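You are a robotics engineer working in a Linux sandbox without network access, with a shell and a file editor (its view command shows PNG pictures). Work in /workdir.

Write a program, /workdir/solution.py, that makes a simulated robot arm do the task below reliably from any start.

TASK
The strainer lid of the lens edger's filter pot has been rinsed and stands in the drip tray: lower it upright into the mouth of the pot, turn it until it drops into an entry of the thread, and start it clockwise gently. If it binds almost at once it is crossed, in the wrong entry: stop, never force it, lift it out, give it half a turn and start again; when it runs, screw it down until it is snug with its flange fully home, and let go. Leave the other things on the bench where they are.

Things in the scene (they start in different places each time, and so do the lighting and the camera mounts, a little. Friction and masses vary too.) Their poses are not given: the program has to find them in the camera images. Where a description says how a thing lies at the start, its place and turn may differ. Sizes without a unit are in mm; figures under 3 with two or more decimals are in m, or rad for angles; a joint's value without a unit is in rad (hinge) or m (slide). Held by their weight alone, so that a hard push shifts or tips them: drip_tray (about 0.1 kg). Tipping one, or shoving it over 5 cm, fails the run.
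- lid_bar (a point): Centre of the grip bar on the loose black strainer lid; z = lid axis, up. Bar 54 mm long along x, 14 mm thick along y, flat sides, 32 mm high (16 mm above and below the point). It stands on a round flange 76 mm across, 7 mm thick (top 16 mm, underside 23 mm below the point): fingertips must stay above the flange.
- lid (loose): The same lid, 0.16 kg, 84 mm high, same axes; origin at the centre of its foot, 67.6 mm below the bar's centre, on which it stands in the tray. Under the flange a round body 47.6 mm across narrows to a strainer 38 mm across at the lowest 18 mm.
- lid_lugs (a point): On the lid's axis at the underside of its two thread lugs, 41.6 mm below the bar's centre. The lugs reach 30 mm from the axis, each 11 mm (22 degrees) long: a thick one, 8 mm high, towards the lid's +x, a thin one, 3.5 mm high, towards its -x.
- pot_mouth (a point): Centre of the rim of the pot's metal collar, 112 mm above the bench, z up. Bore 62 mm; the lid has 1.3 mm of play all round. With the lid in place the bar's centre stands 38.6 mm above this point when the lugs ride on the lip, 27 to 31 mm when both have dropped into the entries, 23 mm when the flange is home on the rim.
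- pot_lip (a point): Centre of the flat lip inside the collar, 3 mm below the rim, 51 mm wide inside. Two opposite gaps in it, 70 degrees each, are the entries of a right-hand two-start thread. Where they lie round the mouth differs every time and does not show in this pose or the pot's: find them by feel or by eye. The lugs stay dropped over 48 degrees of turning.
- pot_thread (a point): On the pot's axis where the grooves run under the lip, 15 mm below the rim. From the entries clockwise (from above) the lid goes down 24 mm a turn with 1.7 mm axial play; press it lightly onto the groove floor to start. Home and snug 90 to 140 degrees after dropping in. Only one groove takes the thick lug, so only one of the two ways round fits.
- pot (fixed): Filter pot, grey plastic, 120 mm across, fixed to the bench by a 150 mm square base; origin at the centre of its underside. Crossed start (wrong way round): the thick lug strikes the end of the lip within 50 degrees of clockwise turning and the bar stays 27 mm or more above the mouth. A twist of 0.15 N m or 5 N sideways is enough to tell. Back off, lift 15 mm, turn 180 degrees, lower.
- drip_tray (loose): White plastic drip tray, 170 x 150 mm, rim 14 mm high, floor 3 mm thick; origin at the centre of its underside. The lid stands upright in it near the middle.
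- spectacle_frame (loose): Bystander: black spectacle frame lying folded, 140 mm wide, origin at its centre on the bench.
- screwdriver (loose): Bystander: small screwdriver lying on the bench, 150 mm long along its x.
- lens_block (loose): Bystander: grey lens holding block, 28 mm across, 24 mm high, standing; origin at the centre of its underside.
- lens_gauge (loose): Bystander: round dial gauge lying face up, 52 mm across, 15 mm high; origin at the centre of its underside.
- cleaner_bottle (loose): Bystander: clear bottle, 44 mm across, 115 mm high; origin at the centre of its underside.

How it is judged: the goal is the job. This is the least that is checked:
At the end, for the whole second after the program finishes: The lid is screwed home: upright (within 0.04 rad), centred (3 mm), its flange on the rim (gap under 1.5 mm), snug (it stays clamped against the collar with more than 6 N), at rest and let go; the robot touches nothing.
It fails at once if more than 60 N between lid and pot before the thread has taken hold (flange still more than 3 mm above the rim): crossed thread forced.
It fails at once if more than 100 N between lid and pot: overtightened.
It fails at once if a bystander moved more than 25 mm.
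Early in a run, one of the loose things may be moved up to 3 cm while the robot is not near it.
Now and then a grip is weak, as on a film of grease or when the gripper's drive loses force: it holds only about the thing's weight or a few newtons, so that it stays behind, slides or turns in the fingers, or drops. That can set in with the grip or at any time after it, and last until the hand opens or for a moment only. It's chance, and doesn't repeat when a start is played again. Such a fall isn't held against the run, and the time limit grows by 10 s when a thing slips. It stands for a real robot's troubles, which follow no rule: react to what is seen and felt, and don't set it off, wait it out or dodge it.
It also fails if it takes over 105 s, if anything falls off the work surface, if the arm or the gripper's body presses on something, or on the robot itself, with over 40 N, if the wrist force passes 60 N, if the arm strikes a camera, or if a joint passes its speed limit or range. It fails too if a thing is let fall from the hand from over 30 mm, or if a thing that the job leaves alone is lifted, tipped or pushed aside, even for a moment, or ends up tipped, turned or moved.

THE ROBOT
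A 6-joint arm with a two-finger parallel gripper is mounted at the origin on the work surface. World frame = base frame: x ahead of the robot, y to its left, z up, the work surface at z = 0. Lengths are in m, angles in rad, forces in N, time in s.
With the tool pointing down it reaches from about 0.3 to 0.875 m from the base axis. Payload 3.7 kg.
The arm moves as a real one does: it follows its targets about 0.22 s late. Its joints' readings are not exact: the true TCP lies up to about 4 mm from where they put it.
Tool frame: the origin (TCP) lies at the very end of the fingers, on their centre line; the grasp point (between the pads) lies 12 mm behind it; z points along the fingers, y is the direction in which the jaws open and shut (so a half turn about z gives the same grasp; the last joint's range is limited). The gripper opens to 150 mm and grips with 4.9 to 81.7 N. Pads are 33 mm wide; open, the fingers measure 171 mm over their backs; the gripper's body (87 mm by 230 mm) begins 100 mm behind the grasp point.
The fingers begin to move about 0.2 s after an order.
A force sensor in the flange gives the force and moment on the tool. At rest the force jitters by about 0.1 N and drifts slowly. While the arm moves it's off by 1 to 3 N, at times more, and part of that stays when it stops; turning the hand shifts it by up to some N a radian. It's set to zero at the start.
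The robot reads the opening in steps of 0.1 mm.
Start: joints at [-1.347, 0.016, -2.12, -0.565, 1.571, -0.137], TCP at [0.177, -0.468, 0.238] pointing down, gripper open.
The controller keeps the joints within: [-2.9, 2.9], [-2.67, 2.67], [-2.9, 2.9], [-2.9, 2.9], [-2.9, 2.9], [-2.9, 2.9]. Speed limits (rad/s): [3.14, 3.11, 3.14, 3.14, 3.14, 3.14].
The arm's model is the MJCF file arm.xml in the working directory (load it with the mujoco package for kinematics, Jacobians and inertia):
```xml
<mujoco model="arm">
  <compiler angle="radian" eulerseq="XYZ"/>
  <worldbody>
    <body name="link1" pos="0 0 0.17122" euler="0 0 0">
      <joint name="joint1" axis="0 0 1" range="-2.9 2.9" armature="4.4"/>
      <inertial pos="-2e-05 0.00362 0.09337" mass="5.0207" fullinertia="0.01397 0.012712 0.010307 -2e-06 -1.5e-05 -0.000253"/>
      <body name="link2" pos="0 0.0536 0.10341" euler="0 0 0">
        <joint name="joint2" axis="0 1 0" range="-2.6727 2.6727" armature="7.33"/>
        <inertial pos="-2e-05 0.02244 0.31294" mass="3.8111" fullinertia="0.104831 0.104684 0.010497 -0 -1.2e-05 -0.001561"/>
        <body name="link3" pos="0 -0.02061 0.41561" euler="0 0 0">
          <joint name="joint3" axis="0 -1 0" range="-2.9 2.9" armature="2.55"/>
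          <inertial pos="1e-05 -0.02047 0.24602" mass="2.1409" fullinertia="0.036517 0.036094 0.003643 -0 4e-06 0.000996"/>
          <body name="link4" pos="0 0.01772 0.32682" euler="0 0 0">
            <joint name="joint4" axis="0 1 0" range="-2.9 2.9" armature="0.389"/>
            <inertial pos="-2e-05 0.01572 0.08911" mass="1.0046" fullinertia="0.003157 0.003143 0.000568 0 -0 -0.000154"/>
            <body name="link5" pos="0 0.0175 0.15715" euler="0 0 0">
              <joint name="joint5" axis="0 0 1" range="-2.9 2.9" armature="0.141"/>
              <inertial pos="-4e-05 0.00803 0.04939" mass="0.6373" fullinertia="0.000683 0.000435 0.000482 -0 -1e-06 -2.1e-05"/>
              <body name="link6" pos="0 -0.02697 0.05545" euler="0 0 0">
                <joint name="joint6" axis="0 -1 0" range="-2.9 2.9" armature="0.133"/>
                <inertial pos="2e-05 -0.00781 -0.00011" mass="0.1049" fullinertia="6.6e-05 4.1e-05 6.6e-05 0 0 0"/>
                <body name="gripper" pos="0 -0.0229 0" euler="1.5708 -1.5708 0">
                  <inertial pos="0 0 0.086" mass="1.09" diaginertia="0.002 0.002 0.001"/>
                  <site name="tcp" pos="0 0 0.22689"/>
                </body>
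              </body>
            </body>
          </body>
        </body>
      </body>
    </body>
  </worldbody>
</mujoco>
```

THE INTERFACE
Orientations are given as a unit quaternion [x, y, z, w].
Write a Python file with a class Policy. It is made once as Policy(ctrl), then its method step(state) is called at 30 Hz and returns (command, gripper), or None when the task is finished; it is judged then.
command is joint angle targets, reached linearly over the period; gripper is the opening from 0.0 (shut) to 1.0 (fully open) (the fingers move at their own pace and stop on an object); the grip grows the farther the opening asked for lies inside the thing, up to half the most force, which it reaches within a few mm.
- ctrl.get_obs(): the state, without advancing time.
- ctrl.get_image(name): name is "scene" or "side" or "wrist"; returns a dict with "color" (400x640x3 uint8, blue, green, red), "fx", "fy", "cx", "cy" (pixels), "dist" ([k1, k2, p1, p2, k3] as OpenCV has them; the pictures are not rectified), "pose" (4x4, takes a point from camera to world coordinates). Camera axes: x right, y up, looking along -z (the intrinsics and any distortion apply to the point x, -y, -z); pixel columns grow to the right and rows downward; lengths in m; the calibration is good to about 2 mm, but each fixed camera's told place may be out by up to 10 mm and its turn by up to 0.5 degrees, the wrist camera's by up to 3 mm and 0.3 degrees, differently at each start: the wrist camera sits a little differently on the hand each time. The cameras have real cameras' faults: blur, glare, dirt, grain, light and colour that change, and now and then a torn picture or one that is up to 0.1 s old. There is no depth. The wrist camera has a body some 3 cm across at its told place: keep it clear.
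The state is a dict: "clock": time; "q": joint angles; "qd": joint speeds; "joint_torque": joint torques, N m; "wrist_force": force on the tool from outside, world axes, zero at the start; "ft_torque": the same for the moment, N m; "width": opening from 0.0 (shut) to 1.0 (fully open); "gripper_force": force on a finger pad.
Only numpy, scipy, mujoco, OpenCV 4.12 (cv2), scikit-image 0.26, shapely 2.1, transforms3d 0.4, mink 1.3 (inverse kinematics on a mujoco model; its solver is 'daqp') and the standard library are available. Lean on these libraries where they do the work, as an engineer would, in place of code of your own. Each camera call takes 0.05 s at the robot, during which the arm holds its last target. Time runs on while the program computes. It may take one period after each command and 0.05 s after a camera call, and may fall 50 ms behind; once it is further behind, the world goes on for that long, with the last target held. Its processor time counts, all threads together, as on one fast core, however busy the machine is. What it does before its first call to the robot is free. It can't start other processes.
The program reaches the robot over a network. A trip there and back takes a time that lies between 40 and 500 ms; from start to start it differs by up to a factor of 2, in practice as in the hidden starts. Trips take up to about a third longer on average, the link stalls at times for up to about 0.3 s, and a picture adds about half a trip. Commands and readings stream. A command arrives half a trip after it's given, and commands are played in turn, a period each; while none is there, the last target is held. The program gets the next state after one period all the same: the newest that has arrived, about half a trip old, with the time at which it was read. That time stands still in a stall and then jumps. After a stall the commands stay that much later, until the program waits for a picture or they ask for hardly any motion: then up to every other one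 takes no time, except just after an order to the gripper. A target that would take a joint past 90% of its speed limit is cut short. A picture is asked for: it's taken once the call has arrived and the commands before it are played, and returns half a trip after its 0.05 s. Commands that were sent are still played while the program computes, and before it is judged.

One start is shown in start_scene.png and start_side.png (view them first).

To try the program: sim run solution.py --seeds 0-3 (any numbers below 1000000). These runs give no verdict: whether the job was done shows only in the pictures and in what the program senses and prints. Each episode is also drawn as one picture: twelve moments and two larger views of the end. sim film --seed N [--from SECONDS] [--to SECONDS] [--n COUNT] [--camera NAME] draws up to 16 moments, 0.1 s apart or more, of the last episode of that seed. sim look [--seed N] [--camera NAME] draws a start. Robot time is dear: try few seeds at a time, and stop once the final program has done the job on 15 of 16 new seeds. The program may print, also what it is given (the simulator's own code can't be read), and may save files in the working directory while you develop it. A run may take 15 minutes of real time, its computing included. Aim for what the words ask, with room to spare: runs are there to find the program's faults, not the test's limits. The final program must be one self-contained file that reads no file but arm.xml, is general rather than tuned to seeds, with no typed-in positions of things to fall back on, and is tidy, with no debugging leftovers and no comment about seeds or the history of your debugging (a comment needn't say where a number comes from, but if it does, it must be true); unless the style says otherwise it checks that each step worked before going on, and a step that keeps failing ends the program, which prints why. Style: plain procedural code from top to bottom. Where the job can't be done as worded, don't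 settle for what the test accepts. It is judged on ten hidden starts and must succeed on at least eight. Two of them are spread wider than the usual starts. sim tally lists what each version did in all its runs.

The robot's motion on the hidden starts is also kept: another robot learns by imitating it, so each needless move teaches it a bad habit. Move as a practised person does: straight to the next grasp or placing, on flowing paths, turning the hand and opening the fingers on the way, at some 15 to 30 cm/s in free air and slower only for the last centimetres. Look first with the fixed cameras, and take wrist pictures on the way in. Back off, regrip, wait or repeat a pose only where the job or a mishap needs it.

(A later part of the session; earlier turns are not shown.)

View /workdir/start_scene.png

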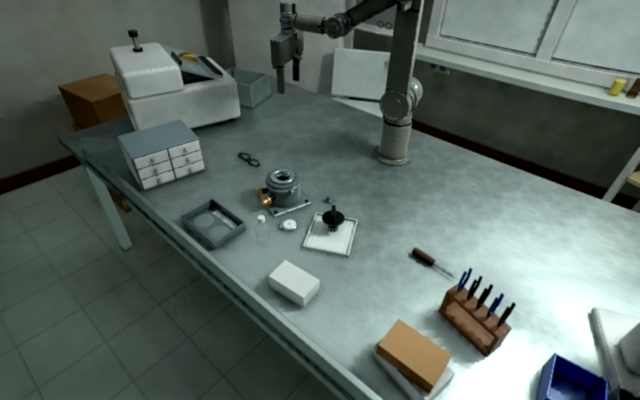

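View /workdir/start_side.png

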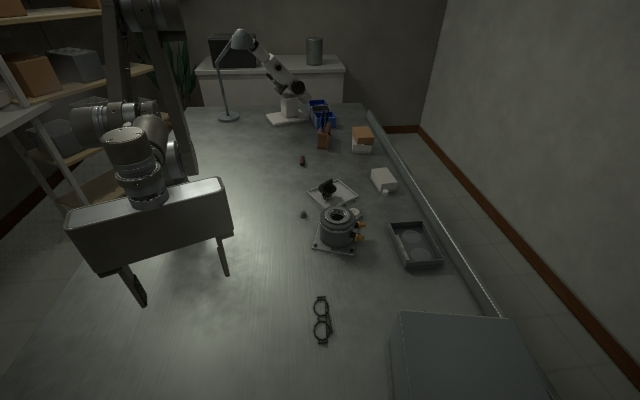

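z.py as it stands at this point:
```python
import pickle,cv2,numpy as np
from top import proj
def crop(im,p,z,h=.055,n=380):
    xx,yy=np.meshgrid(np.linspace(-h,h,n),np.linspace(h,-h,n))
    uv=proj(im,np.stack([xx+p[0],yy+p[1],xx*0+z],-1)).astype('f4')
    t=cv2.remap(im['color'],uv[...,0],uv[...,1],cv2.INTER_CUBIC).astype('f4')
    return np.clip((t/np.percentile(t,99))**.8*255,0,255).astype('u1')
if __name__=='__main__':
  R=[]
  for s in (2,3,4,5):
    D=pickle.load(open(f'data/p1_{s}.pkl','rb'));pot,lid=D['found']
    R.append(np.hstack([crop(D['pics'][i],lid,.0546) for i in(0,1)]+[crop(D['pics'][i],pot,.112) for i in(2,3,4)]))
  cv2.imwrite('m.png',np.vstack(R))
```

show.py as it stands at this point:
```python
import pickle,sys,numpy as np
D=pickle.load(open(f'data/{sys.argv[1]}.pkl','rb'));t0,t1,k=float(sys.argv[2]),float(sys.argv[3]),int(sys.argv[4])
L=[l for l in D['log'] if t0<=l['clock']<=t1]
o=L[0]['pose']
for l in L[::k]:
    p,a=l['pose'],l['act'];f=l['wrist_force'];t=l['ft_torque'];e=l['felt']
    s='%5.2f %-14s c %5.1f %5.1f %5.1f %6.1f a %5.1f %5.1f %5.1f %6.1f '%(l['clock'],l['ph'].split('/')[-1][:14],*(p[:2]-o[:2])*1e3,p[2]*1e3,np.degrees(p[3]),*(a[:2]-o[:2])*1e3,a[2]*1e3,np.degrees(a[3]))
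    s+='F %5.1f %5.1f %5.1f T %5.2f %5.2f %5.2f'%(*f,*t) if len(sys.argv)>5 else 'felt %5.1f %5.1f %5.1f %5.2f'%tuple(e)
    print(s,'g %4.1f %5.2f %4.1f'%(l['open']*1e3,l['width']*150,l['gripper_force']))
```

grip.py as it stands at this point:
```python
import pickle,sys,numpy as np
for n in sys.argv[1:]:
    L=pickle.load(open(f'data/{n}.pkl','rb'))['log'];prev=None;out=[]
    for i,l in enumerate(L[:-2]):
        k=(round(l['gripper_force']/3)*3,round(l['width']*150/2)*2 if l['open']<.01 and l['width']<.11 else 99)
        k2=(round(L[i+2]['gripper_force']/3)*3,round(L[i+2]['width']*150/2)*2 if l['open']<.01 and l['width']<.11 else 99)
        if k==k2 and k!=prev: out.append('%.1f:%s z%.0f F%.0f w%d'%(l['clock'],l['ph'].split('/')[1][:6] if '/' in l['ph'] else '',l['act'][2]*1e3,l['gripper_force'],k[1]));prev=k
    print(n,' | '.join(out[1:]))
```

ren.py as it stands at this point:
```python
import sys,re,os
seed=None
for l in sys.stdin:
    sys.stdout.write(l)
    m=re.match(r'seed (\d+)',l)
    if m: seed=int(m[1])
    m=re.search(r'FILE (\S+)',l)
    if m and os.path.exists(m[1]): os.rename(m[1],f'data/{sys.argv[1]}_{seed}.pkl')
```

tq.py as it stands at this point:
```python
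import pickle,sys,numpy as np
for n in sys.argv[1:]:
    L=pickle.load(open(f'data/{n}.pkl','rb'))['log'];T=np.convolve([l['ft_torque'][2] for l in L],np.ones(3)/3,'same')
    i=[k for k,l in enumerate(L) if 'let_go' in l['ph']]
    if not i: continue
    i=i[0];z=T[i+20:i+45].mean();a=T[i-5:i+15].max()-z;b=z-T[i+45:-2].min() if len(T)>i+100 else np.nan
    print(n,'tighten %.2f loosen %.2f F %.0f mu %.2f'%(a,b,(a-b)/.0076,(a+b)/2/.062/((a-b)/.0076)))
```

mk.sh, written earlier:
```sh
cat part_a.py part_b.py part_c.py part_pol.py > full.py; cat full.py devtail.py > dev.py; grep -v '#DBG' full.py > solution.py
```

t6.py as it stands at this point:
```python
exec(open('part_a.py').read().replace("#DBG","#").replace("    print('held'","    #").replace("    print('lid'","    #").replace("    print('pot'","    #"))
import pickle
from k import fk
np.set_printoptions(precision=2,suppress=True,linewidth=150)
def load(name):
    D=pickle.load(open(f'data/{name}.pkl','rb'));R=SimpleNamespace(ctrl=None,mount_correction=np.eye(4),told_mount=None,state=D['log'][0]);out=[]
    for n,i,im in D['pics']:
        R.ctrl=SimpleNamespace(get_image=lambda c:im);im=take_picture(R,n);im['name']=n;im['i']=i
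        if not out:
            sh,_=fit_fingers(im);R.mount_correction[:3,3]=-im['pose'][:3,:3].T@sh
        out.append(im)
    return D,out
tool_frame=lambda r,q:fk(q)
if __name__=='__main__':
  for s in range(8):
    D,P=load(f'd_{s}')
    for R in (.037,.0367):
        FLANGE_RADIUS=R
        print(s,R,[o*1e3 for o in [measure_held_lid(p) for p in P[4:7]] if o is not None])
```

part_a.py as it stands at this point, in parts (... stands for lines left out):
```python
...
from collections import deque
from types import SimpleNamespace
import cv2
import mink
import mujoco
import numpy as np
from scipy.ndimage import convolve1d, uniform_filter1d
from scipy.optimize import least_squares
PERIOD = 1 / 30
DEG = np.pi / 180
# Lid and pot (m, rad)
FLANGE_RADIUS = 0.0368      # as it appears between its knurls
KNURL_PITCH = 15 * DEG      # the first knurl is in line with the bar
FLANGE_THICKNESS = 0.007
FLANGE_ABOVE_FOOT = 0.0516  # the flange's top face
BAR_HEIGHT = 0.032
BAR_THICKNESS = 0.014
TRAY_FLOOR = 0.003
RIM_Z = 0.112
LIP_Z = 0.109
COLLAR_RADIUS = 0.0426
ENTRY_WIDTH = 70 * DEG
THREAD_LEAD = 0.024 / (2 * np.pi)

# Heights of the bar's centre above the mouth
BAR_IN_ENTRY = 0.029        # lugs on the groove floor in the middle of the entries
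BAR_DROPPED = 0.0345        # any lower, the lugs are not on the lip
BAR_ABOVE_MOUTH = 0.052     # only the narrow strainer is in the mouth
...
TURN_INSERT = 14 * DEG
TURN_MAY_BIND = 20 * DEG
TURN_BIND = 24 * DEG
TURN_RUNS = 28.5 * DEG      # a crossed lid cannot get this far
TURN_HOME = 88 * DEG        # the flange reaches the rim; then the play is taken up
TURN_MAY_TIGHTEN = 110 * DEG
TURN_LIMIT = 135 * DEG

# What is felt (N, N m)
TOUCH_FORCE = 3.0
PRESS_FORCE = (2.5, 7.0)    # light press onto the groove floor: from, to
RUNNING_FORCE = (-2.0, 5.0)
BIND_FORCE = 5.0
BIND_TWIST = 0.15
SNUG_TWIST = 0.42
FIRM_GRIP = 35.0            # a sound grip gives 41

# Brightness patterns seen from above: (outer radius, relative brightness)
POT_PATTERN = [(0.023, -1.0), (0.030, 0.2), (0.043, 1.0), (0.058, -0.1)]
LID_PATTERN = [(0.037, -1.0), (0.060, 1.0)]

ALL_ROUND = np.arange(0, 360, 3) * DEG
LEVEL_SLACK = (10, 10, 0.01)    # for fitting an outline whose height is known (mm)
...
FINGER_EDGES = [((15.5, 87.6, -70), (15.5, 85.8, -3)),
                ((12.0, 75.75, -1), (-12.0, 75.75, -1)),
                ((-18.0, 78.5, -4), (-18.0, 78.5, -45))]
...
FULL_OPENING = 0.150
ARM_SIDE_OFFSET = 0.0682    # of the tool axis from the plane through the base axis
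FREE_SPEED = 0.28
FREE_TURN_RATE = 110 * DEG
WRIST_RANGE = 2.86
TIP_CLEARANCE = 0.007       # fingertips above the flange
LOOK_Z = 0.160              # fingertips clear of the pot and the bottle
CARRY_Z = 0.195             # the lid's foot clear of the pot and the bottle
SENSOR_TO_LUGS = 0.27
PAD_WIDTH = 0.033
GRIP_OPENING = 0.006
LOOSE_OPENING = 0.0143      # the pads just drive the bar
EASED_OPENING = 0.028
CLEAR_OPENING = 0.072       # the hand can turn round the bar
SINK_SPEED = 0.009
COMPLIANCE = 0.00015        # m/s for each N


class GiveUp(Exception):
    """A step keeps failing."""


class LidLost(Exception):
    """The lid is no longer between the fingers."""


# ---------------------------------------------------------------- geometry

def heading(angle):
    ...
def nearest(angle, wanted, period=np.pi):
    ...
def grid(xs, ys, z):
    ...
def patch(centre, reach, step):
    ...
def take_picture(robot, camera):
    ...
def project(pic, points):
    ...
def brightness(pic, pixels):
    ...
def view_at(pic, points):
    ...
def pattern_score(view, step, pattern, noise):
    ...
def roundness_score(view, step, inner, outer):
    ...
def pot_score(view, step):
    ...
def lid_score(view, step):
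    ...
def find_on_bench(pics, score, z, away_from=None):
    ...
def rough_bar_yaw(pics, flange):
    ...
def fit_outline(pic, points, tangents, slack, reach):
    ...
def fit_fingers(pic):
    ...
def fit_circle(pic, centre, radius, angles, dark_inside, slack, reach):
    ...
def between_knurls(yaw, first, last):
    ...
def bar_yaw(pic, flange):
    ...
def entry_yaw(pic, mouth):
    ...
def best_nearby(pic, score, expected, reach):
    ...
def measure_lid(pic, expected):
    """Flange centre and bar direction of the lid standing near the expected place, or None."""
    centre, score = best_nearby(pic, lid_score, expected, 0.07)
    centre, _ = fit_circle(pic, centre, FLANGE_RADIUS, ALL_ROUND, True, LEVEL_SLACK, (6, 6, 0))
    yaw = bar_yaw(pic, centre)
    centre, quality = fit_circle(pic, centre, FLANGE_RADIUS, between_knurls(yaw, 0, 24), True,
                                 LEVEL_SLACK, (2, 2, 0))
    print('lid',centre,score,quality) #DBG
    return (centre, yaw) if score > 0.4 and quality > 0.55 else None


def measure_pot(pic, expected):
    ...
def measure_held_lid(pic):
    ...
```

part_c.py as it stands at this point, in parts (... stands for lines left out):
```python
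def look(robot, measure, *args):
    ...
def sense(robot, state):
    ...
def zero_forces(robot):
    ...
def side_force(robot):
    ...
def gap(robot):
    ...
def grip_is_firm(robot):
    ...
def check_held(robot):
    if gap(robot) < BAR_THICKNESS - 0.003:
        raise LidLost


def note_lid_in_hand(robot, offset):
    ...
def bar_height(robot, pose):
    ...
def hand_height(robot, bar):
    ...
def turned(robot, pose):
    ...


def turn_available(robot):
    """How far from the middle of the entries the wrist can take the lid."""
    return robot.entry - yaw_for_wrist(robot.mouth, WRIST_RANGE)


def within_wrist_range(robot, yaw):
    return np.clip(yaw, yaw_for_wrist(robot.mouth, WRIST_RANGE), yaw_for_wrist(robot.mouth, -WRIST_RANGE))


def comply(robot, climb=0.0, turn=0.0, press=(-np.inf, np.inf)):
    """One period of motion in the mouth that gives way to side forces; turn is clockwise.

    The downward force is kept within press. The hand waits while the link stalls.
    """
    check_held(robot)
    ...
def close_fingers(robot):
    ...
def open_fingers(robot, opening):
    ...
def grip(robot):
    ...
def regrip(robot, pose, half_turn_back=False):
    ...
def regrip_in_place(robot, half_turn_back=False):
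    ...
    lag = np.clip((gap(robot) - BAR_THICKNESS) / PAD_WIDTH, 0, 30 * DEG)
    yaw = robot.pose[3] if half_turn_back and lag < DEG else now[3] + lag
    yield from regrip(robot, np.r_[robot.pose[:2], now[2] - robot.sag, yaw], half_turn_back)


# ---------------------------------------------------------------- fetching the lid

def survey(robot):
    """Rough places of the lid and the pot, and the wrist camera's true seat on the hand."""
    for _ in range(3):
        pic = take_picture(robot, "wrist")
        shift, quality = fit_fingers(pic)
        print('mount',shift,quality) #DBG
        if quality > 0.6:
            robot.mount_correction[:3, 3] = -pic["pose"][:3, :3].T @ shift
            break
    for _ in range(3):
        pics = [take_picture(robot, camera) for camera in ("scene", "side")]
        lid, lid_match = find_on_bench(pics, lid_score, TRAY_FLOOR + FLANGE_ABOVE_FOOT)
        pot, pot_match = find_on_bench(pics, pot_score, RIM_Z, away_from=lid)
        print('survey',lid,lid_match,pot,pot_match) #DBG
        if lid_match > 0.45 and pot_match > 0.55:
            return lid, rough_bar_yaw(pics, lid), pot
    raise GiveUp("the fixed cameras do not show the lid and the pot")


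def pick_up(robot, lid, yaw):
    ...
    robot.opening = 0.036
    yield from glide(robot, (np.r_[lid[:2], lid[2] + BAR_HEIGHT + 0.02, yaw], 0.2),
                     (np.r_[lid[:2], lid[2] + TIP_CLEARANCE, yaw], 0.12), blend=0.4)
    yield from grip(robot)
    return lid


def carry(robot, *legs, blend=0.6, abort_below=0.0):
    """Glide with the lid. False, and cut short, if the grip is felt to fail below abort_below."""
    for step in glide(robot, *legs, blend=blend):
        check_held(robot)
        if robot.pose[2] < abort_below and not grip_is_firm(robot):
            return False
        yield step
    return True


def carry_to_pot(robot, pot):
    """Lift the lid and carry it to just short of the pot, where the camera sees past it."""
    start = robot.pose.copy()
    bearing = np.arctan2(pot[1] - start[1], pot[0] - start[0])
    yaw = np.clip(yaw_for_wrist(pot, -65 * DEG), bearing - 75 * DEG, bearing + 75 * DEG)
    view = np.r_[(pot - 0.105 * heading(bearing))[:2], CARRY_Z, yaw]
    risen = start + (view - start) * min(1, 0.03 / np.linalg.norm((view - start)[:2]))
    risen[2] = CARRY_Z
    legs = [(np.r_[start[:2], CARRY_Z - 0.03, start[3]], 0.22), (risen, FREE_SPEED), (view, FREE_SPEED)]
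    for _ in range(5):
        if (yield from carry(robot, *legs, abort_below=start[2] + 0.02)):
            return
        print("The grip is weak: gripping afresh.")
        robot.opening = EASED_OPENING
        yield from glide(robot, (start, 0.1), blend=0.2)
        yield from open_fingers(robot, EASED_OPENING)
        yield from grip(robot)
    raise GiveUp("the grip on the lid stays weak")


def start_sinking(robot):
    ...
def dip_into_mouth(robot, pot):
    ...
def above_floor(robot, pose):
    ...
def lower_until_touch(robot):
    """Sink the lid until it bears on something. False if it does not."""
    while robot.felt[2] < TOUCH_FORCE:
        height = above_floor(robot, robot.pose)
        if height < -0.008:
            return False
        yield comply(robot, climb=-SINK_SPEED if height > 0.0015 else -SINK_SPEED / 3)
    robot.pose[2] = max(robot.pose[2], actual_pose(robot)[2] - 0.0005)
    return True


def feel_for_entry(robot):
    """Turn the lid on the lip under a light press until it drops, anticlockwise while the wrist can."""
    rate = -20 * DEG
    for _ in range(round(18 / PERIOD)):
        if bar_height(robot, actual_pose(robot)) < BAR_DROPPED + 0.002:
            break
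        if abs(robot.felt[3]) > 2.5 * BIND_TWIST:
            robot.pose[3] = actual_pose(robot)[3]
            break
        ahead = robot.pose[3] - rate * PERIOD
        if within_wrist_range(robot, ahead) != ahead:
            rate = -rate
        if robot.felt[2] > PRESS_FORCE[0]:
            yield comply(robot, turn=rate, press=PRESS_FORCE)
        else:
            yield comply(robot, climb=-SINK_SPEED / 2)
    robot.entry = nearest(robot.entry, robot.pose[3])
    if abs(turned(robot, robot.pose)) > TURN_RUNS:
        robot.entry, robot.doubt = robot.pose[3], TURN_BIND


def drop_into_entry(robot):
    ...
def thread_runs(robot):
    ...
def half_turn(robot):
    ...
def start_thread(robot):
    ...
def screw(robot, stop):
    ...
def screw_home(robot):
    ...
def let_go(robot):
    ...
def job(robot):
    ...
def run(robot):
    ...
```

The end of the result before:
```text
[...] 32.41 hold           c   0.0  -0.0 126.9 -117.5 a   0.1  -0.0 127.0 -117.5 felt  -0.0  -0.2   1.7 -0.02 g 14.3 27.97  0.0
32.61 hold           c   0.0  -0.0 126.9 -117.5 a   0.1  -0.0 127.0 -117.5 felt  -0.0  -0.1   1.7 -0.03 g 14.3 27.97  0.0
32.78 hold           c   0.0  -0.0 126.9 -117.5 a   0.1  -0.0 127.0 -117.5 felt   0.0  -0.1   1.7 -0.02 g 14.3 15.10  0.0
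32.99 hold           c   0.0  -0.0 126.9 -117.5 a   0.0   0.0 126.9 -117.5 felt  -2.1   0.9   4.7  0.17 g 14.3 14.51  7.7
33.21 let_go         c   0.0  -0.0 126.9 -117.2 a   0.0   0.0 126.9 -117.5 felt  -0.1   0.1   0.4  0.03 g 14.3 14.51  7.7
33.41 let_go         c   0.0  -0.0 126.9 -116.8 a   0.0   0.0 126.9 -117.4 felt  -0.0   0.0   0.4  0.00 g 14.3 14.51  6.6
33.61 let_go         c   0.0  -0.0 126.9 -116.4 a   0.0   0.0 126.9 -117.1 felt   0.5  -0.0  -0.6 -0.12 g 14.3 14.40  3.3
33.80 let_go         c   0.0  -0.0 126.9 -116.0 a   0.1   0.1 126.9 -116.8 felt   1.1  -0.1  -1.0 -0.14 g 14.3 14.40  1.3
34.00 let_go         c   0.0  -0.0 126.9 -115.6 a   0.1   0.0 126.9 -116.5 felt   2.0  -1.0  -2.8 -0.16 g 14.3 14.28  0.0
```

```bash
cd /workdir; sed -i 's/SNUG_TWIST = 0.42/SNUG_TWIST = 0.48/' part_a.py; cat > t7.py <<'E'
exec(open('t6.py').read().split("if __name__")[0])
from z import crop
rows=[]
for n in ('d_8','d_6','d_5','d_4','d_2','d_0'):
    D,P=load(n);P=[p for p in P if p['name']=='wrist']
    pot=D['log'][-1]['pose'][:3].copy();pot[2]=.112
    c,e=measure_pot(P[2],pot);T=P[2]['tool'];o=measure_held_lid(P[2])
    print(n,'pot in tool',(c-T[:3,3])@T[:3,:3]*1e3,'held',o*1e3)
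    cz,q=fit_circle(P[2],c,COLLAR_RADIUS,ALL_ROUND,False,(10,10,10),(1,1,3));print('   free z',(cz-c)*1e3,q)
    row=[crop(P[2],c,.112,n=380)]
    for p in P[3:5]:
        T=p['tool'];yaw=np.arctan2(T[1,0],T[0,0])
        c2,q=fit_circle(p,c,COLLAR_RADIUS,yaw+np.arange(-70,71,2)*DEG,False,LEVEL_SLACK,(3,3,0));o=measure_held_lid(p)
        print('   2nd',(c2-c)*1e3,q,'z',T[2,3], 'lid-collar',(T[:3,3]+T[:3,:3]@o-c2)[:2]*1e3 if o is not None else None);row.append(crop(p,c,.112,n=380))
    rows.append(np.hstack((row+[row[0]*0]*2)[:3]))
cv2.imwrite('m.png',np.hstack([np.vstack(rows[:3]),np.vstack(rows[3:])])[:,:1900])
E
python t7.py; python show.py d_8 10.3 15.6 5
```

View /workdir/m.png

```text
d_8 pot in tool [111.47 -24.22  82.98] held [ 0.35  0.69 -0.34]
   free z [ 0.47 -0.18  2.76] 0.8
   2nd [-0.63  1.82 -0.  ] 0.8591549295774648 z 0.13962092625692235 lid-collar [-0.04 -1.2 ]
d_6 pot in tool [ 93.12 -40.4   83.34] held [0.9  0.42 0.76]
   free z [ 0.31 -0.1   1.37] 0.975
   2nd [ 1.2  -1.43 -0.  ] 0.8169014084507042 z 0.15366021068420835 lid-collar [-2.83  1.23]
d_5 pot in tool [ 23.18 102.67  83.58] held [0.11 0.69 1.41]
   free z [0.37 0.64 2.15] 0.9916666666666667
   2nd [ 1.5  -1.22  0.  ] 0.9577464788732394 z 0.1538985276815161 lid-collar [-0.99  1.06]
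d_4 pot in tool [106.34  26.91  83.63] held [0.43 0.26 1.42]
   free z [-0.11 -0.13  2.24] 0.875
   2nd [ 1.12  1.87 -0.  ] 0.8309859154929577 z 0.14274681459690766 lid-collar [-1.72 -1.17]
   2nd [ 1.13  1.91 -0.  ] 0.7746478873239436 z 0.1454823572771061 lid-collar [-1.44  0.09]
d_2 pot in tool [ 93.08 -29.79  83.38] held [ 0.55  0.7  -0.7 ]
   free z [ 0.38 -0.27  2.76] 0.9916666666666667
   2nd [-0.23  0.94 -0.  ] 0.9295774647887324 z 0.1453078447040548 lid-collar [4.42 2.35]
   2nd [-0.11  1.06 -0.  ] 0.9154929577464789 z 0.1392180280698602 lid-collar [ 1.97 -0.71]
d_0 pot in tool [105.75  -5.32  83.54] held [0.42 0.1  1.01]
   free z [ 0.42 -0.67  5.3 ] 0.9416666666666667
   2nd [ 2.8  -0.86  0.  ] 0.8169014084507042 z 0.14554723726937585 lid-collar [-0.6   0.92]
   2nd [ 2.82 -0.66  0.  ] 0.9014084507042254 z 0.14553103333358217 lid-collar [-2.2   1.05]
10.30 start_sinking  c   0.0   0.0 153.8  106.0 a   0.1  -0.6 164.0  105.9 felt  -0.0   0.1  -1.8  0.05 g  6.0 13.81 40.8
10.47 start_sinking  c   0.0   0.0 152.3  106.0 a  -0.2  -0.3 156.9  106.0 felt  -0.1   0.1  -2.2  0.05 g  6.0 13.81 40.8
10.65 lower_until_to c   0.0   0.0 150.8  106.0 a   0.2   0.0 155.3  106.0 felt   0.0  -0.1   0.8 -0.00 g  6.0 13.81 40.8
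10.81 lower_until_to c   0.0   0.0 149.3  106.0 a   0.1   0.1 153.7  106.0 felt  -0.0  -0.0   0.2 -0.01 g  6.0 13.81 40.8
10.95 lower_until_to c   0.0   0.0 147.8  106.0 a   0.1   0.0 152.2  106.0 felt   0.0  -0.0   0.2 -0.01 g  6.0 13.81 40.8
11.02 lower_until_to c   0.0   0.0 146.6  106.0 a   0.0   0.0 151.6  106.0 felt   0.0   0.0   0.6 -0.01 g  6.0 13.81 40.8
11.31 lower_until_to c   0.0   0.0 145.7  106.0 a  -0.0  -0.0 149.0  106.0 felt  -0.0   0.0  -0.1 -0.02 g  6.0 13.81 40.8
11.47 lower_until_to c   0.0   0.0 144.2  106.0 a   0.0   0.0 148.5  106.0 felt   0.0   0.0  -0.5 -0.01 g  6.0 13.81 40.8
11.62 lower_until_to c   0.0   0.0 142.7  106.0 a   0.1   0.0 147.6  106.0 felt   0.0   0.0  -0.3 -0.00 g  6.0 13.81 40.8
11.80 lower_until_to c   0.0   0.0 141.2  106.0 a   0.0  -0.0 146.1  106.0 felt   0.0  -0.0   0.2  0.01 g  6.0 13.81 40.8
11.97 lower_until_to c   0.0   0.0 139.7  106.0 a   0.1   0.0 144.7  106.0 felt  -0.2   0.4   0.8 -0.01 g  6.0 13.81 40.8
12.11 hold           c  -0.0   0.0 143.6  106.0 a   0.3   0.5 144.1  106.0 felt  -1.1   1.3   3.5 -0.04 g  6.0 13.81 40.8
12.28 hold           c  -0.0   0.0 143.6  106.0 a  -0.5   0.4 141.7  106.0 felt  -1.4   2.8   1.3  0.01 g  6.0 13.81 40.8
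12.78 feel_for_entry c  -0.0   0.1 143.1  106.0 a  -0.7   0.3 141.8  106.0 felt  -2.0   3.8  -0.9  0.01 g  6.0 13.81 40.8
12.92 feel_for_entry c  -0.1   0.2 142.4  106.0 a  -0.5   0.3 142.8  106.0 felt  -2.1   3.9  -1.3 -0.02 g  6.0 13.81 40.8
13.10 feel_for_entry c  -0.1   0.3 141.6  106.0 a  -0.3   0.3 143.2  106.0 felt  -2.2   4.0  -1.3 -0.01 g  6.0 13.81 40.8
13.30 feel_for_entry c  -0.1   0.3 140.9  106.0 a  -0.3   0.3 143.2  106.0 felt  -2.6   4.1  -1.4 -0.01 g  6.0 13.81 40.8
13.46 feel_for_entry c  -0.2   0.4 140.1  106.0 a   0.4   0.6 143.4  106.0 felt  -3.0   4.2  -0.0 -0.02 g  6.0 13.81 40.8
13.61 feel_for_entry c  -0.3   0.5 139.4  106.0 a   0.6   0.7 142.7  106.0 felt  -2.7   5.7   1.0  0.01 g  6.0 13.81 40.8
13.77 feel_for_entry c  -0.3   0.7 138.6  106.0 a   0.6   0.7 142.0  106.0 felt  -3.0   5.9   1.2 -0.01 g  6.0 13.81 40.8
13.96 feel_for_entry c  -0.4   0.8 137.9  106.0 a   0.6   0.8 141.2  106.0 felt  -3.1   6.1   1.1 -0.00 g  6.0 13.81 40.8
14.12 feel_for_entry c  -0.4   0.9 137.1  106.0 a   0.6   0.8 140.5  106.0 felt  -3.1   6.3   1.1  0.00 g  6.0 13.81 40.8
14.28 feel_for_entry c  -0.5   1.1 136.4  106.0 a   0.6   0.9 139.8  106.0 felt  -2.9   5.9   0.8  0.00 g  6.0 13.81 40.8
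14.45 lower_until_to c  -0.5   1.2 135.0  106.0 a   0.5   0.9 139.0  106.0 felt  -2.6   5.3   0.8  0.02 g  6.0 13.81 40.8
14.62 lower_until_to c  -0.6   1.3 133.5  106.0 a   0.5   0.9 138.2  106.0 felt  -2.4   4.9   0.5  0.01 g  6.0 13.81 40.8
14.75 lower_until_to c  -0.6   1.4 132.2  106.0 a   0.5   1.0 137.6  106.0 felt  -2.3   4.7   0.6  0.02 g  6.0 13.81 40.8
14.97 lower_until_to c  -0.7   1.5 131.7  106.0 a   0.4   1.0 135.6  106.0 felt  -1.8   4.2   0.6  0.00 g  6.0 13.81 40.8
15.12 lower_until_to c  -0.7   1.6 131.2  106.0 a  -0.1   0.8 133.6  106.0 felt  -1.4   3.0   0.9  0.00 g  6.0 13.81 40.8
15.30 lower_until_to c  -0.7   1.6 130.7  106.0 a  -0.3   0.8 132.2  106.0 felt  -0.8   1.7   1.0 -0.00 g  6.0 13.81 40.8
15.46 lower_until_to c  -0.7   1.6 130.2  106.0 a  -0.1   1.0 132.0  106.0 felt  -0.7   0.8   2.4 -0.01 g  6.0 13.81 40.8
```

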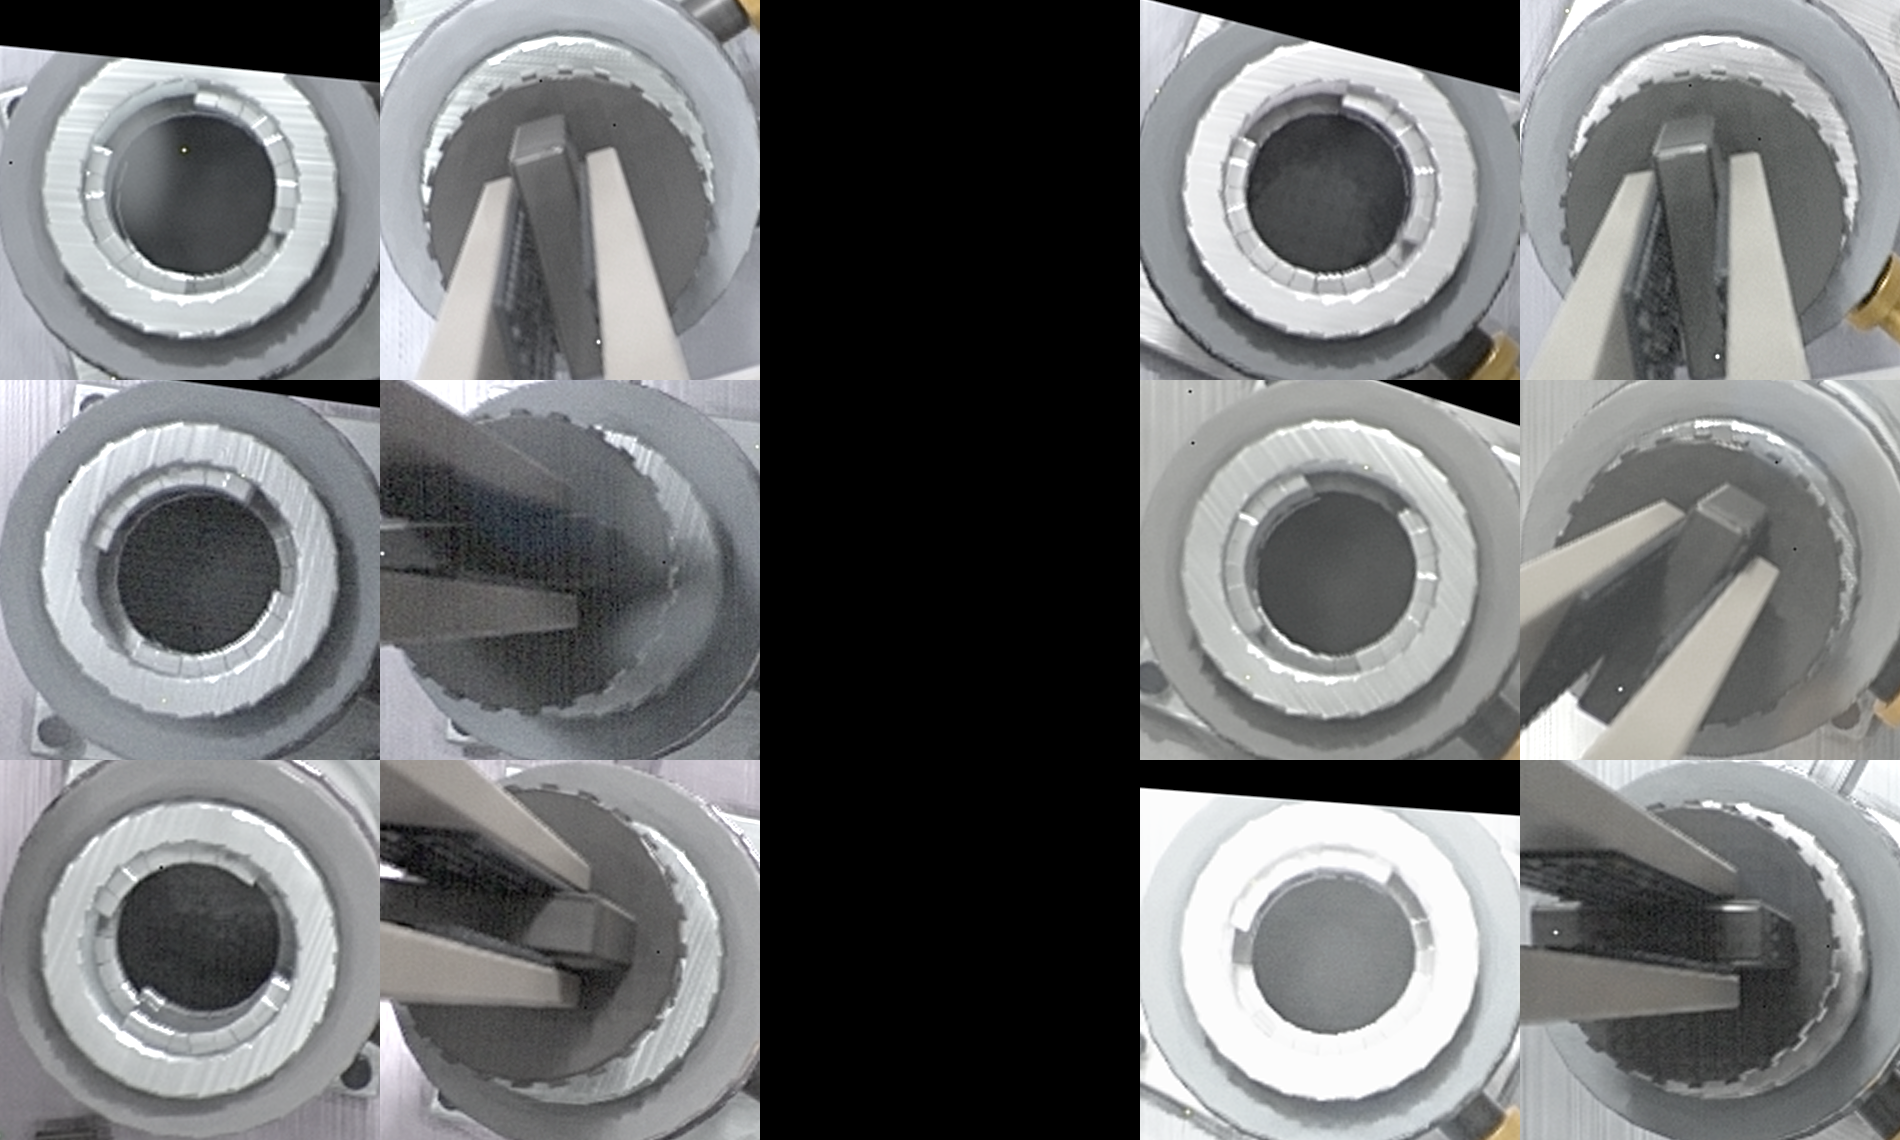

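```bash
cd /workdir; python - <<'E'
s=open('part_a.py').read()
s=s.replace("COLLAR_RADIUS = 0.0426","COLLAR_RADIUS = 0.0429")
s=s.replace('''class LidLost(Exception):''','''class LidLost(GiveUp):''')
s=s.replace('''    centre, quality = fit_circle(pic, centre, FLANGE_RADIUS, between_knurls(yaw, 0, 24), True,
                                 LEVEL_SLACK, (2, 2, 0))
''','''    # In the pot the lid may stand on the lip or in the entries, so there its height is fitted too.
    slack, reach = ((10, 10, 10), (3, 3, 8)) if expected[2] > RIM_Z else (LEVEL_SLACK, (2, 2, 0))
    centre, quality = fit_circle(pic, centre, FLANGE_RADIUS, between_knurls(yaw, 0, 24), True, slack, reach)
''')
s=s.replace("TRAY_FLOOR = 0.003\n","FLANGE_IN_TRAY = 0.0546     # its height while the lid stands in the tray\n")
open('part_a.py','w').write(s)
s=open('part_c.py').read()
def rep(a,b,new):
    global s
    i=s.index(a);j=s.index(b,i);s=s[:i]+new+s[j:]
s=s.replace("raise LidLost\n",'raise LidLost("the lid has slipped out of the fingers")\n')
rep("def survey","def carry(",'''def calibrate_wrist_camera(robot):
    """Correct the camera's told seat on the hand by where it sees the open fingers."""
    for _ in range(3):
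        pic = take_picture(robot, "wrist")
        shift, quality = fit_fingers(pic)
        print('mount',shift,quality) #DBG
        if quality > 0.6:
            robot.mount_correction[:3, 3] = -pic["pose"][:3, :3].T @ shift
            return
    print("The wrist camera does not show the fingers well: using its told place.")


def survey(robot):
    """From the fixed cameras: roughly the lid's flange, its bar's direction and the pot's mouth."""
    for _ in range(3):
        pics = [take_picture(robot, camera) for camera in ("scene", "side")]
        lid, lid_match = find_on_bench(pics, lid_score, FLANGE_IN_TRAY)
        pot, pot_match = find_on_bench(pics, pot_score, RIM_Z, away_from=lid)
        print('survey',lid,lid_match,pot,pot_match) #DBG
        if lid_match > 0.45 and pot_match > 0.55:
            return lid, rough_bar_yaw(pics, lid), pot
    raise GiveUp("the fixed cameras do not show the lid and the pot")


def look_at_lid(robot, lid, yaw, height):
    """Move in over the lid and measure it. None if it does not stand there."""
    robot.opening = 0.080
    yield from glide(robot, (np.r_[lid[:2], height, within_wrist_range(lid, yaw)], FREE_SPEED))
    return (yield from look(robot, measure_lid, lid))


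def grip_bar(robot, lid, yaw):
    yaw = nearest(yaw, robot.pose[3])
    if within_wrist_range(lid, yaw) != yaw:
        yaw = nearest(yaw, yaw_for_wrist(lid, 0))
    robot.opening = 0.036
    yield from glide(robot, (np.r_[lid[:2], lid[2] + BAR_HEIGHT + 0.02, yaw], 0.2),
                     (np.r_[lid[:2], lid[2] + TIP_CLEARANCE, yaw], 0.12), blend=0.4)
    yield from grip(robot)


''')
s=s.replace('''def within_wrist_range(robot, yaw):
    return np.clip(yaw, yaw_for_wrist(robot.mouth, WRIST_RANGE), yaw_for_wrist(robot.mouth, -WRIST_RANGE))


''','').replace("within_wrist_range(robot,","within_wrist_range(robot.mouth,")
s=s.replace('''    view = np.r_[(pot - 0.105 * heading(bearing))[:2], CARRY_Z, yaw]
''','''    standoff = 0.082 + 0.022 * abs(np.sin(yaw - bearing))
    view = np.r_[(pot - standoff * heading(bearing))[:2], CARRY_Z, yaw]
''')
s=s.replace('''    while robot.felt[2] < TOUCH_FORCE:
''','''    # Well above the floor a light touch is only the lid brushing the bore.
    while robot.felt[2] < TOUCH_FORCE * (2 if above_floor(robot, actual_pose(robot)) > 0.005 else 1):
''')
rep("def job","def run(",'''def look_for_lost_lid(robot):
    """Look where the lid left the fingers: in the mouth if the hand was over it, else on the bench."""
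    robot.pivot = robot.sag = 0.0
    here = actual_pose(robot)
    lid = np.r_[here[:2], FLANGE_IN_TRAY]
    if robot.mouth is not None and np.linalg.norm((lid - robot.mouth)[:2]) < 0.02:
        lid = robot.mouth + [0, 0, BAR_DROPPED - BAR_HEIGHT / 2]
    return (yield from look_at_lid(robot, lid, here[3], max(LOOK_Z, here[2] + 0.02, lid[2] + 0.09)))


def fetch_and_start(robot, lid, yaw, pot):
    if lid[2] > RIM_Z:
        yield from grip_bar(robot, np.r_[robot.mouth[:2], lid[2]], yaw)
        robot.entry = nearest(robot.entry, robot.pose[3])
        zero_forces(robot)
    else:
        yield from grip_bar(robot, lid, yaw)
        yield from carry_to_pot(robot, pot)
        yield from dip_into_mouth(robot, pot)
    yield from start_thread(robot)


def job(robot):
    calibrate_wrist_camera(robot)
    lid, yaw, pot = survey(robot)
    found = yield from look_at_lid(robot, lid, nearest(yaw, yaw_for_wrist(lid, -30 * DEG)), LOOK_Z)
    for _ in range(5):
        if found is None:
            lid, yaw, _ = survey(robot)
            found = yield from look_at_lid(robot, lid, nearest(yaw, yaw_for_wrist(lid, -30 * DEG)), CARRY_Z)
        if found is None:
            raise GiveUp("the lid is not seen standing upright")
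        try:
            yield from fetch_and_start(robot, *found, pot)
            break
        except LidLost:
            print("The lid has slipped out of the fingers: looking for it.")
            print(robot.state['clock'],actual_pose(robot)) #DBG
            found = yield from look_for_lost_lid(robot)
    else:
        raise GiveUp("the lid keeps slipping out of the fingers")
    yield from screw_home(robot)
    yield from let_go(robot)
    print("The lid is screwed home.")


''')
open('part_c.py','w').write(s)
s=open('part_b.py').read()
s=s.replace('''def hold(''','''def within_wrist_range(place, yaw):
    return np.clip(yaw, yaw_for_wrist(place, WRIST_RANGE), yaw_for_wrist(place, -WRIST_RANGE))


def hold(''')
open('part_b.py','w').write(s)
E
sh mk.sh; cat > go.sh <<'E'
sim run ${2:-dev.py} --seeds $1 | python ren.py ${3:-d} | grep -v 'FILE\|drawn\|printed\|mount\|survey\|^    lid \[\|^    pot \[' | sed 's/(forces smoothed.*limit)//; s/ lag .*//' | sed -E 's/([0-9]\.[0-9]{3})[0-9]+/\1/g'
E
sh go.sh 20-27; python grip.py d_2{0..7}; python tq.py d_2{0..7}
```

```text
seed 20: ran (72.92 s)
  peaks : {'wrist_N': 31.26, 'joint_speed': 0.67}
    The grip is weak: gripping afresh.
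    held [0.801 0.199 1.042] 1.0
    touch True 0.210 15.566
    bind 23.522 [-2.962  3.867 12.089  0.164] 17.908
    The lid binds, so it is crossed: giving it half a turn.
    held [1.015  0.457 0.871] 0.955
    touch True 13.848 22.775
    held [0.632 0.311 0.700] 0.955
    The lugs have not dropped: feeling for the entries.
    touch True 0.115 36.691
    bind 24.067 [-3.618  4.070 12.506  0.081] 39.55
    The lid binds, so it is crossed: giving it half a turn.
    held [1.094  0.614 0.658] 0.955
    touch True 14.030 44.458
    held [0.607 0.389 1.098 ] 0.977
    The lugs have not dropped: feeling for the entries.
    touch True 0.265 57.75
    bind 24.610 [-4.189  3.948  12.602   0.125] 60.475
    The lid binds, so it is crossed: giving it half a turn.
    held [1.129 0.617 0.948] 0.955
    touch True 14.558 65.375
    held [0.666  0.347 1.507] 0.933
    The lugs have not dropped: feeling for the entries.
    touch True 6.702 69.608
    held [0.990 0.230 1.162] 0.977
    The lugs have not dropped: feeling for the entries.
    touch True 8.574 69.85
    held [1.121 0.29   1.215] 0.955
    The lugs have not dropped: feeling for the entries.
    touch True 8.708 70.35
    held [1.070 0.208 1.037] 1.0
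    The lugs have not dropped: feeling for the entries.
    touch True 8.622 70.833
    held [1.062 0.214 1.240] 1.0
    The lugs have not dropped: feeling for the entries.
    Stopped: the lid does not drop into an entry.
seed 21: ran (27.13 s, 0.07 s of it while the program computed)
  peaks : {'wrist_N': 9.65, 'joint_speed': 0.22}
    held [0.253 0.304 0.051] 0.911
    touch True 1.025 12.658
    snug 117.839 0.023 [ 3.044 -1.362 -4.145  0.497] 24.066
    The lid is screwed home.
seed 22: ran (27.65 s, 0.06 s of it while the program computed)
  peaks : {'wrist_N': 7.98, 'joint_speed': 0.49}
    held [0.557 0.311 1.021] 0.977
    touch True 0.611 13.308
    snug 117.090 0.023 [-0.454  2.148 -3.939  0.481 ] 24.575
    The lid is screwed home.
seed 23: ran (27.97 s)
  peaks : {'wrist_N': 11.53, 'joint_speed': 0.54}
    held [0.761 0.427 0.171] 0.911
    touch True 0.620 13.05
    snug 118.164 0.022 [-2.652 -6.042   2.793  0.485] 24.883
    The lid is screwed home.
seed 24: ran (56.84 s, 0.12 s of it while the program computed)
  peaks : {'wrist_N': 26.08, 'joint_speed': 0.61}
    held [0.685 0.330 0.837] 0.977
    touch True 0.564 13.5
    bind 26.098 [ 1.887 -1.248  7.547  0.158] 16.841
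    The lid binds, so it is crossed: giving it half a turn.
    held [2.615 0.661 1.759] 0.955
    touch True 2.239 23.308
    bind 20.054 [ 1.648  -3.695  6.845  0.15  ] 24.65
    The lid binds, so it is crossed: giving it half a turn.
    held [1.951 0.052 3.003] 0.955
    touch True -0.176 31.725
    bind 25.891 [1.283 1.059 2.299 0.154] 35.05
    The lid binds, so it is crossed: giving it half a turn.
    held [3.431 0.392 1.475] 1.0
    touch True 1.163 41.55
    bind 20.630 [ 1.635 -3.755  5.553  0.157] 43.008
    The lid binds, so it is crossed: giving it half a turn.
    held [ 2.884 -0.013   3.596] 0.8
    The lid has slipped in the fingers: gripping afresh.
    held [ 3.078  0.702 22.391] 0.6
    The lid has slipped in the fingers: gripping afresh.
    held [ 0.690  1.126 25.183] 0.711
    The lid has slipped in the fingers: gripping afresh.
    held [ 1.313  0.839  22.752] 0.711
    The lid has slipped in the fingers: gripping afresh.
    Stopped: the lid cannot be lifted out.
seed 25: ran (40.26 s, 0.07 s of it while the program computed)
  peaks : {'wrist_N': 12.68, 'joint_speed': 0.61}
    held [0.024 0.324  0.391] 0.977
    touch True 0.802 12.783
    bind 23.334 [5.031 0.732  3.832 0.158 ] 15.225
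    The lid binds, so it is crossed: giving it half a turn.
    held [-0.235  0.039  2.448] 0.977
    touch True 0.011 21.975
    snug 117.300 0.021 [-1.264  3.613   2.662  0.485] 37.183
    The lid is screwed home.
seed 26: ran (43.27 s, 0.07 s of it while the program computed)
  peaks : {'wrist_N': 12.02, 'joint_speed': 0.61}
    held [ 0.770  0.711 -0.261 ] 0.933
    touch True 0.838 12.358
    bind 24.582 [ 4.483 -2.917  6.51    0.133] 15.1
    The lid binds, so it is crossed: giving it half a turn.
    held [0.968 0.633 0.557] 0.911
    touch True 12.140 20.025
    held [0.809 0.655 0.203] 0.933
    The lugs have not dropped: feeling for the entries.
    touch True 0.324 23.283
    snug 119.349 0.021 [-3.879  0.725 -1.229  0.485] 40.225
    The lid is screwed home.
seed 27: ran (27.78 s, 0.17 s of it while the program computed)
  peaks : {'wrist_N': 11.5, 'joint_speed': 0.46}
    held [0.339 0.691 1.892] 0.955
    touch True 0.610 13.2
    snug 117.388 0.023 [ 1.735  2.991 -5.902  0.493] 24.608
    The lid is screwed home.
8 run
d_20 6.0:fetch_ z63 F41 w14 | 6.2:fetch_ z62 F6 w99 | 6.6:fetch_ z62 F0 w99 | 7.2:fetch_ z62 F41 w14 | 40.4:fetch_ z143 F40 w14 | 44.3:fetch_ z146 F41 w14
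d_21 4.9:fetch_ z62 F41 w14 | 16.8:screw_ z131 F41 w99 | 17.3:screw_ z131 F1 w99 | 22.0:screw_ z127 F2 w99 | 22.5:screw_ z127 F5 w99 | 23.0:screw_ z127 F8 w99 | 23.5:screw_ z127 F11 w99 | 24.3:let_go z127 F14 w99 | 24.6:let_go z127 F0 w99
d_22 6.3:fetch_ z62 F41 w14 | 17.4:screw_ z131 F41 w99 | 17.9:screw_ z131 F0 w99 | 21.9:screw_ z127 F2 w99 | 22.4:screw_ z127 F5 w99 | 23.8:screw_ z127 F8 w99 | 24.3:screw_ z127 F11 w99 | 25.0:let_go z127 F0 w99
d_23 4.8:fetch_ z62 F41 w14 | 17.1:screw_ z131 F41 w99 | 17.6:screw_ z130 F0 w99 | 18.6:screw_ z128 F2 w99 | 18.7:screw_ z128 F1 w99 | 22.2:screw_ z127 F2 w99 | 22.9:screw_ z127 F5 w99 | 23.4:screw_ z127 F8 w99 | 24.3:screw_ z127 F11 w99 | 25.0:let_go z127 F14 w99 | 25.4:let_go z127 F0 w99
d_24 6.2:fetch_ z62 F41 w14 | 17.8:fetch_ z144 F40 w14 | 22.5:fetch_ z141 F41 w14 | 44.0:fetch_ z152 F41 w99 | 44.8:fetch_ z159 F0 w99 | 46.0:fetch_ z135 F41 w14 | 47.0:fetch_ z153 F41 w99 | 47.9:fetch_ z159 F0 w99 | 49.1:fetch_ z135 F41 w14 | 50.1:fetch_ z148 F41 w99 | 50.9:fetch_ z159 F0 w99 | 52.2:fetch_ z135 F41 w14 | 53.2:fetch_ z154 F41 w99 | 54.0:fetch_ z159 F0 w99
d_25 5.0:fetch_ z62 F41 w14 | 26.0:screw_ z131 F41 w99 | 26.4:screw_ z130 F0 w99 | 31.7:screw_ z126 F41 w99 | 32.1:screw_ z126 F0 w99 | 34.5:screw_ z125 F2 w99 | 35.6:screw_ z125 F5 w99 | 36.3:screw_ z125 F9 w99 | 36.7:screw_ z125 F11 w99 | 37.6:let_go z125 F0 w99
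d_26 5.1:fetch_ z62 F41 w14 | 23.3:fetch_ z132 F41 w99 | 23.7:fetch_ z132 F0 w99 | 26.7:fetch_ z132 F41 w14 | 31.0:screw_ z131 F41 w99 | 31.5:screw_ z131 F0 w99 | 32.7:screw_ z127 F2 w99 | 32.9:screw_ z127 F1 w99 | 33.1:screw_ z127 F2 w99 | 33.7:screw_ z126 F5 w99 | 37.2:screw_ z126 F8 w99 | 38.8:screw_ z126 F11 w99 | 39.7:screw_ z126 F14 w99 | 40.7:let_go z126 F0 w99
d_27 6.3:fetch_ z62 F41 w14 | 17.3:screw_ z131 F41 w99 | 17.9:screw_ z130 F0 w99 | 21.9:screw_ z127 F2 w99 | 22.4:screw_ z127 F5 w99 | 23.7:screw_ z127 F8 w99 | 24.3:screw_ z127 F11 w99 | 24.8:let_go z127 F14 w99 | 25.1:let_go z127 F0 w99
d_21 tighten 0.57 loosen nan F nan mu nan
d_22 tighten 0.54 loosen nan F nan mu nan
d_23 tighten 0.52 loosen nan F nan mu nan
d_25 tighten 0.55 loosen nan F nan mu nan
d_26 tighten 0.63 loosen nan F nan mu nan
d_27 tighten 0.56 loosen nan F nan mu nan
```

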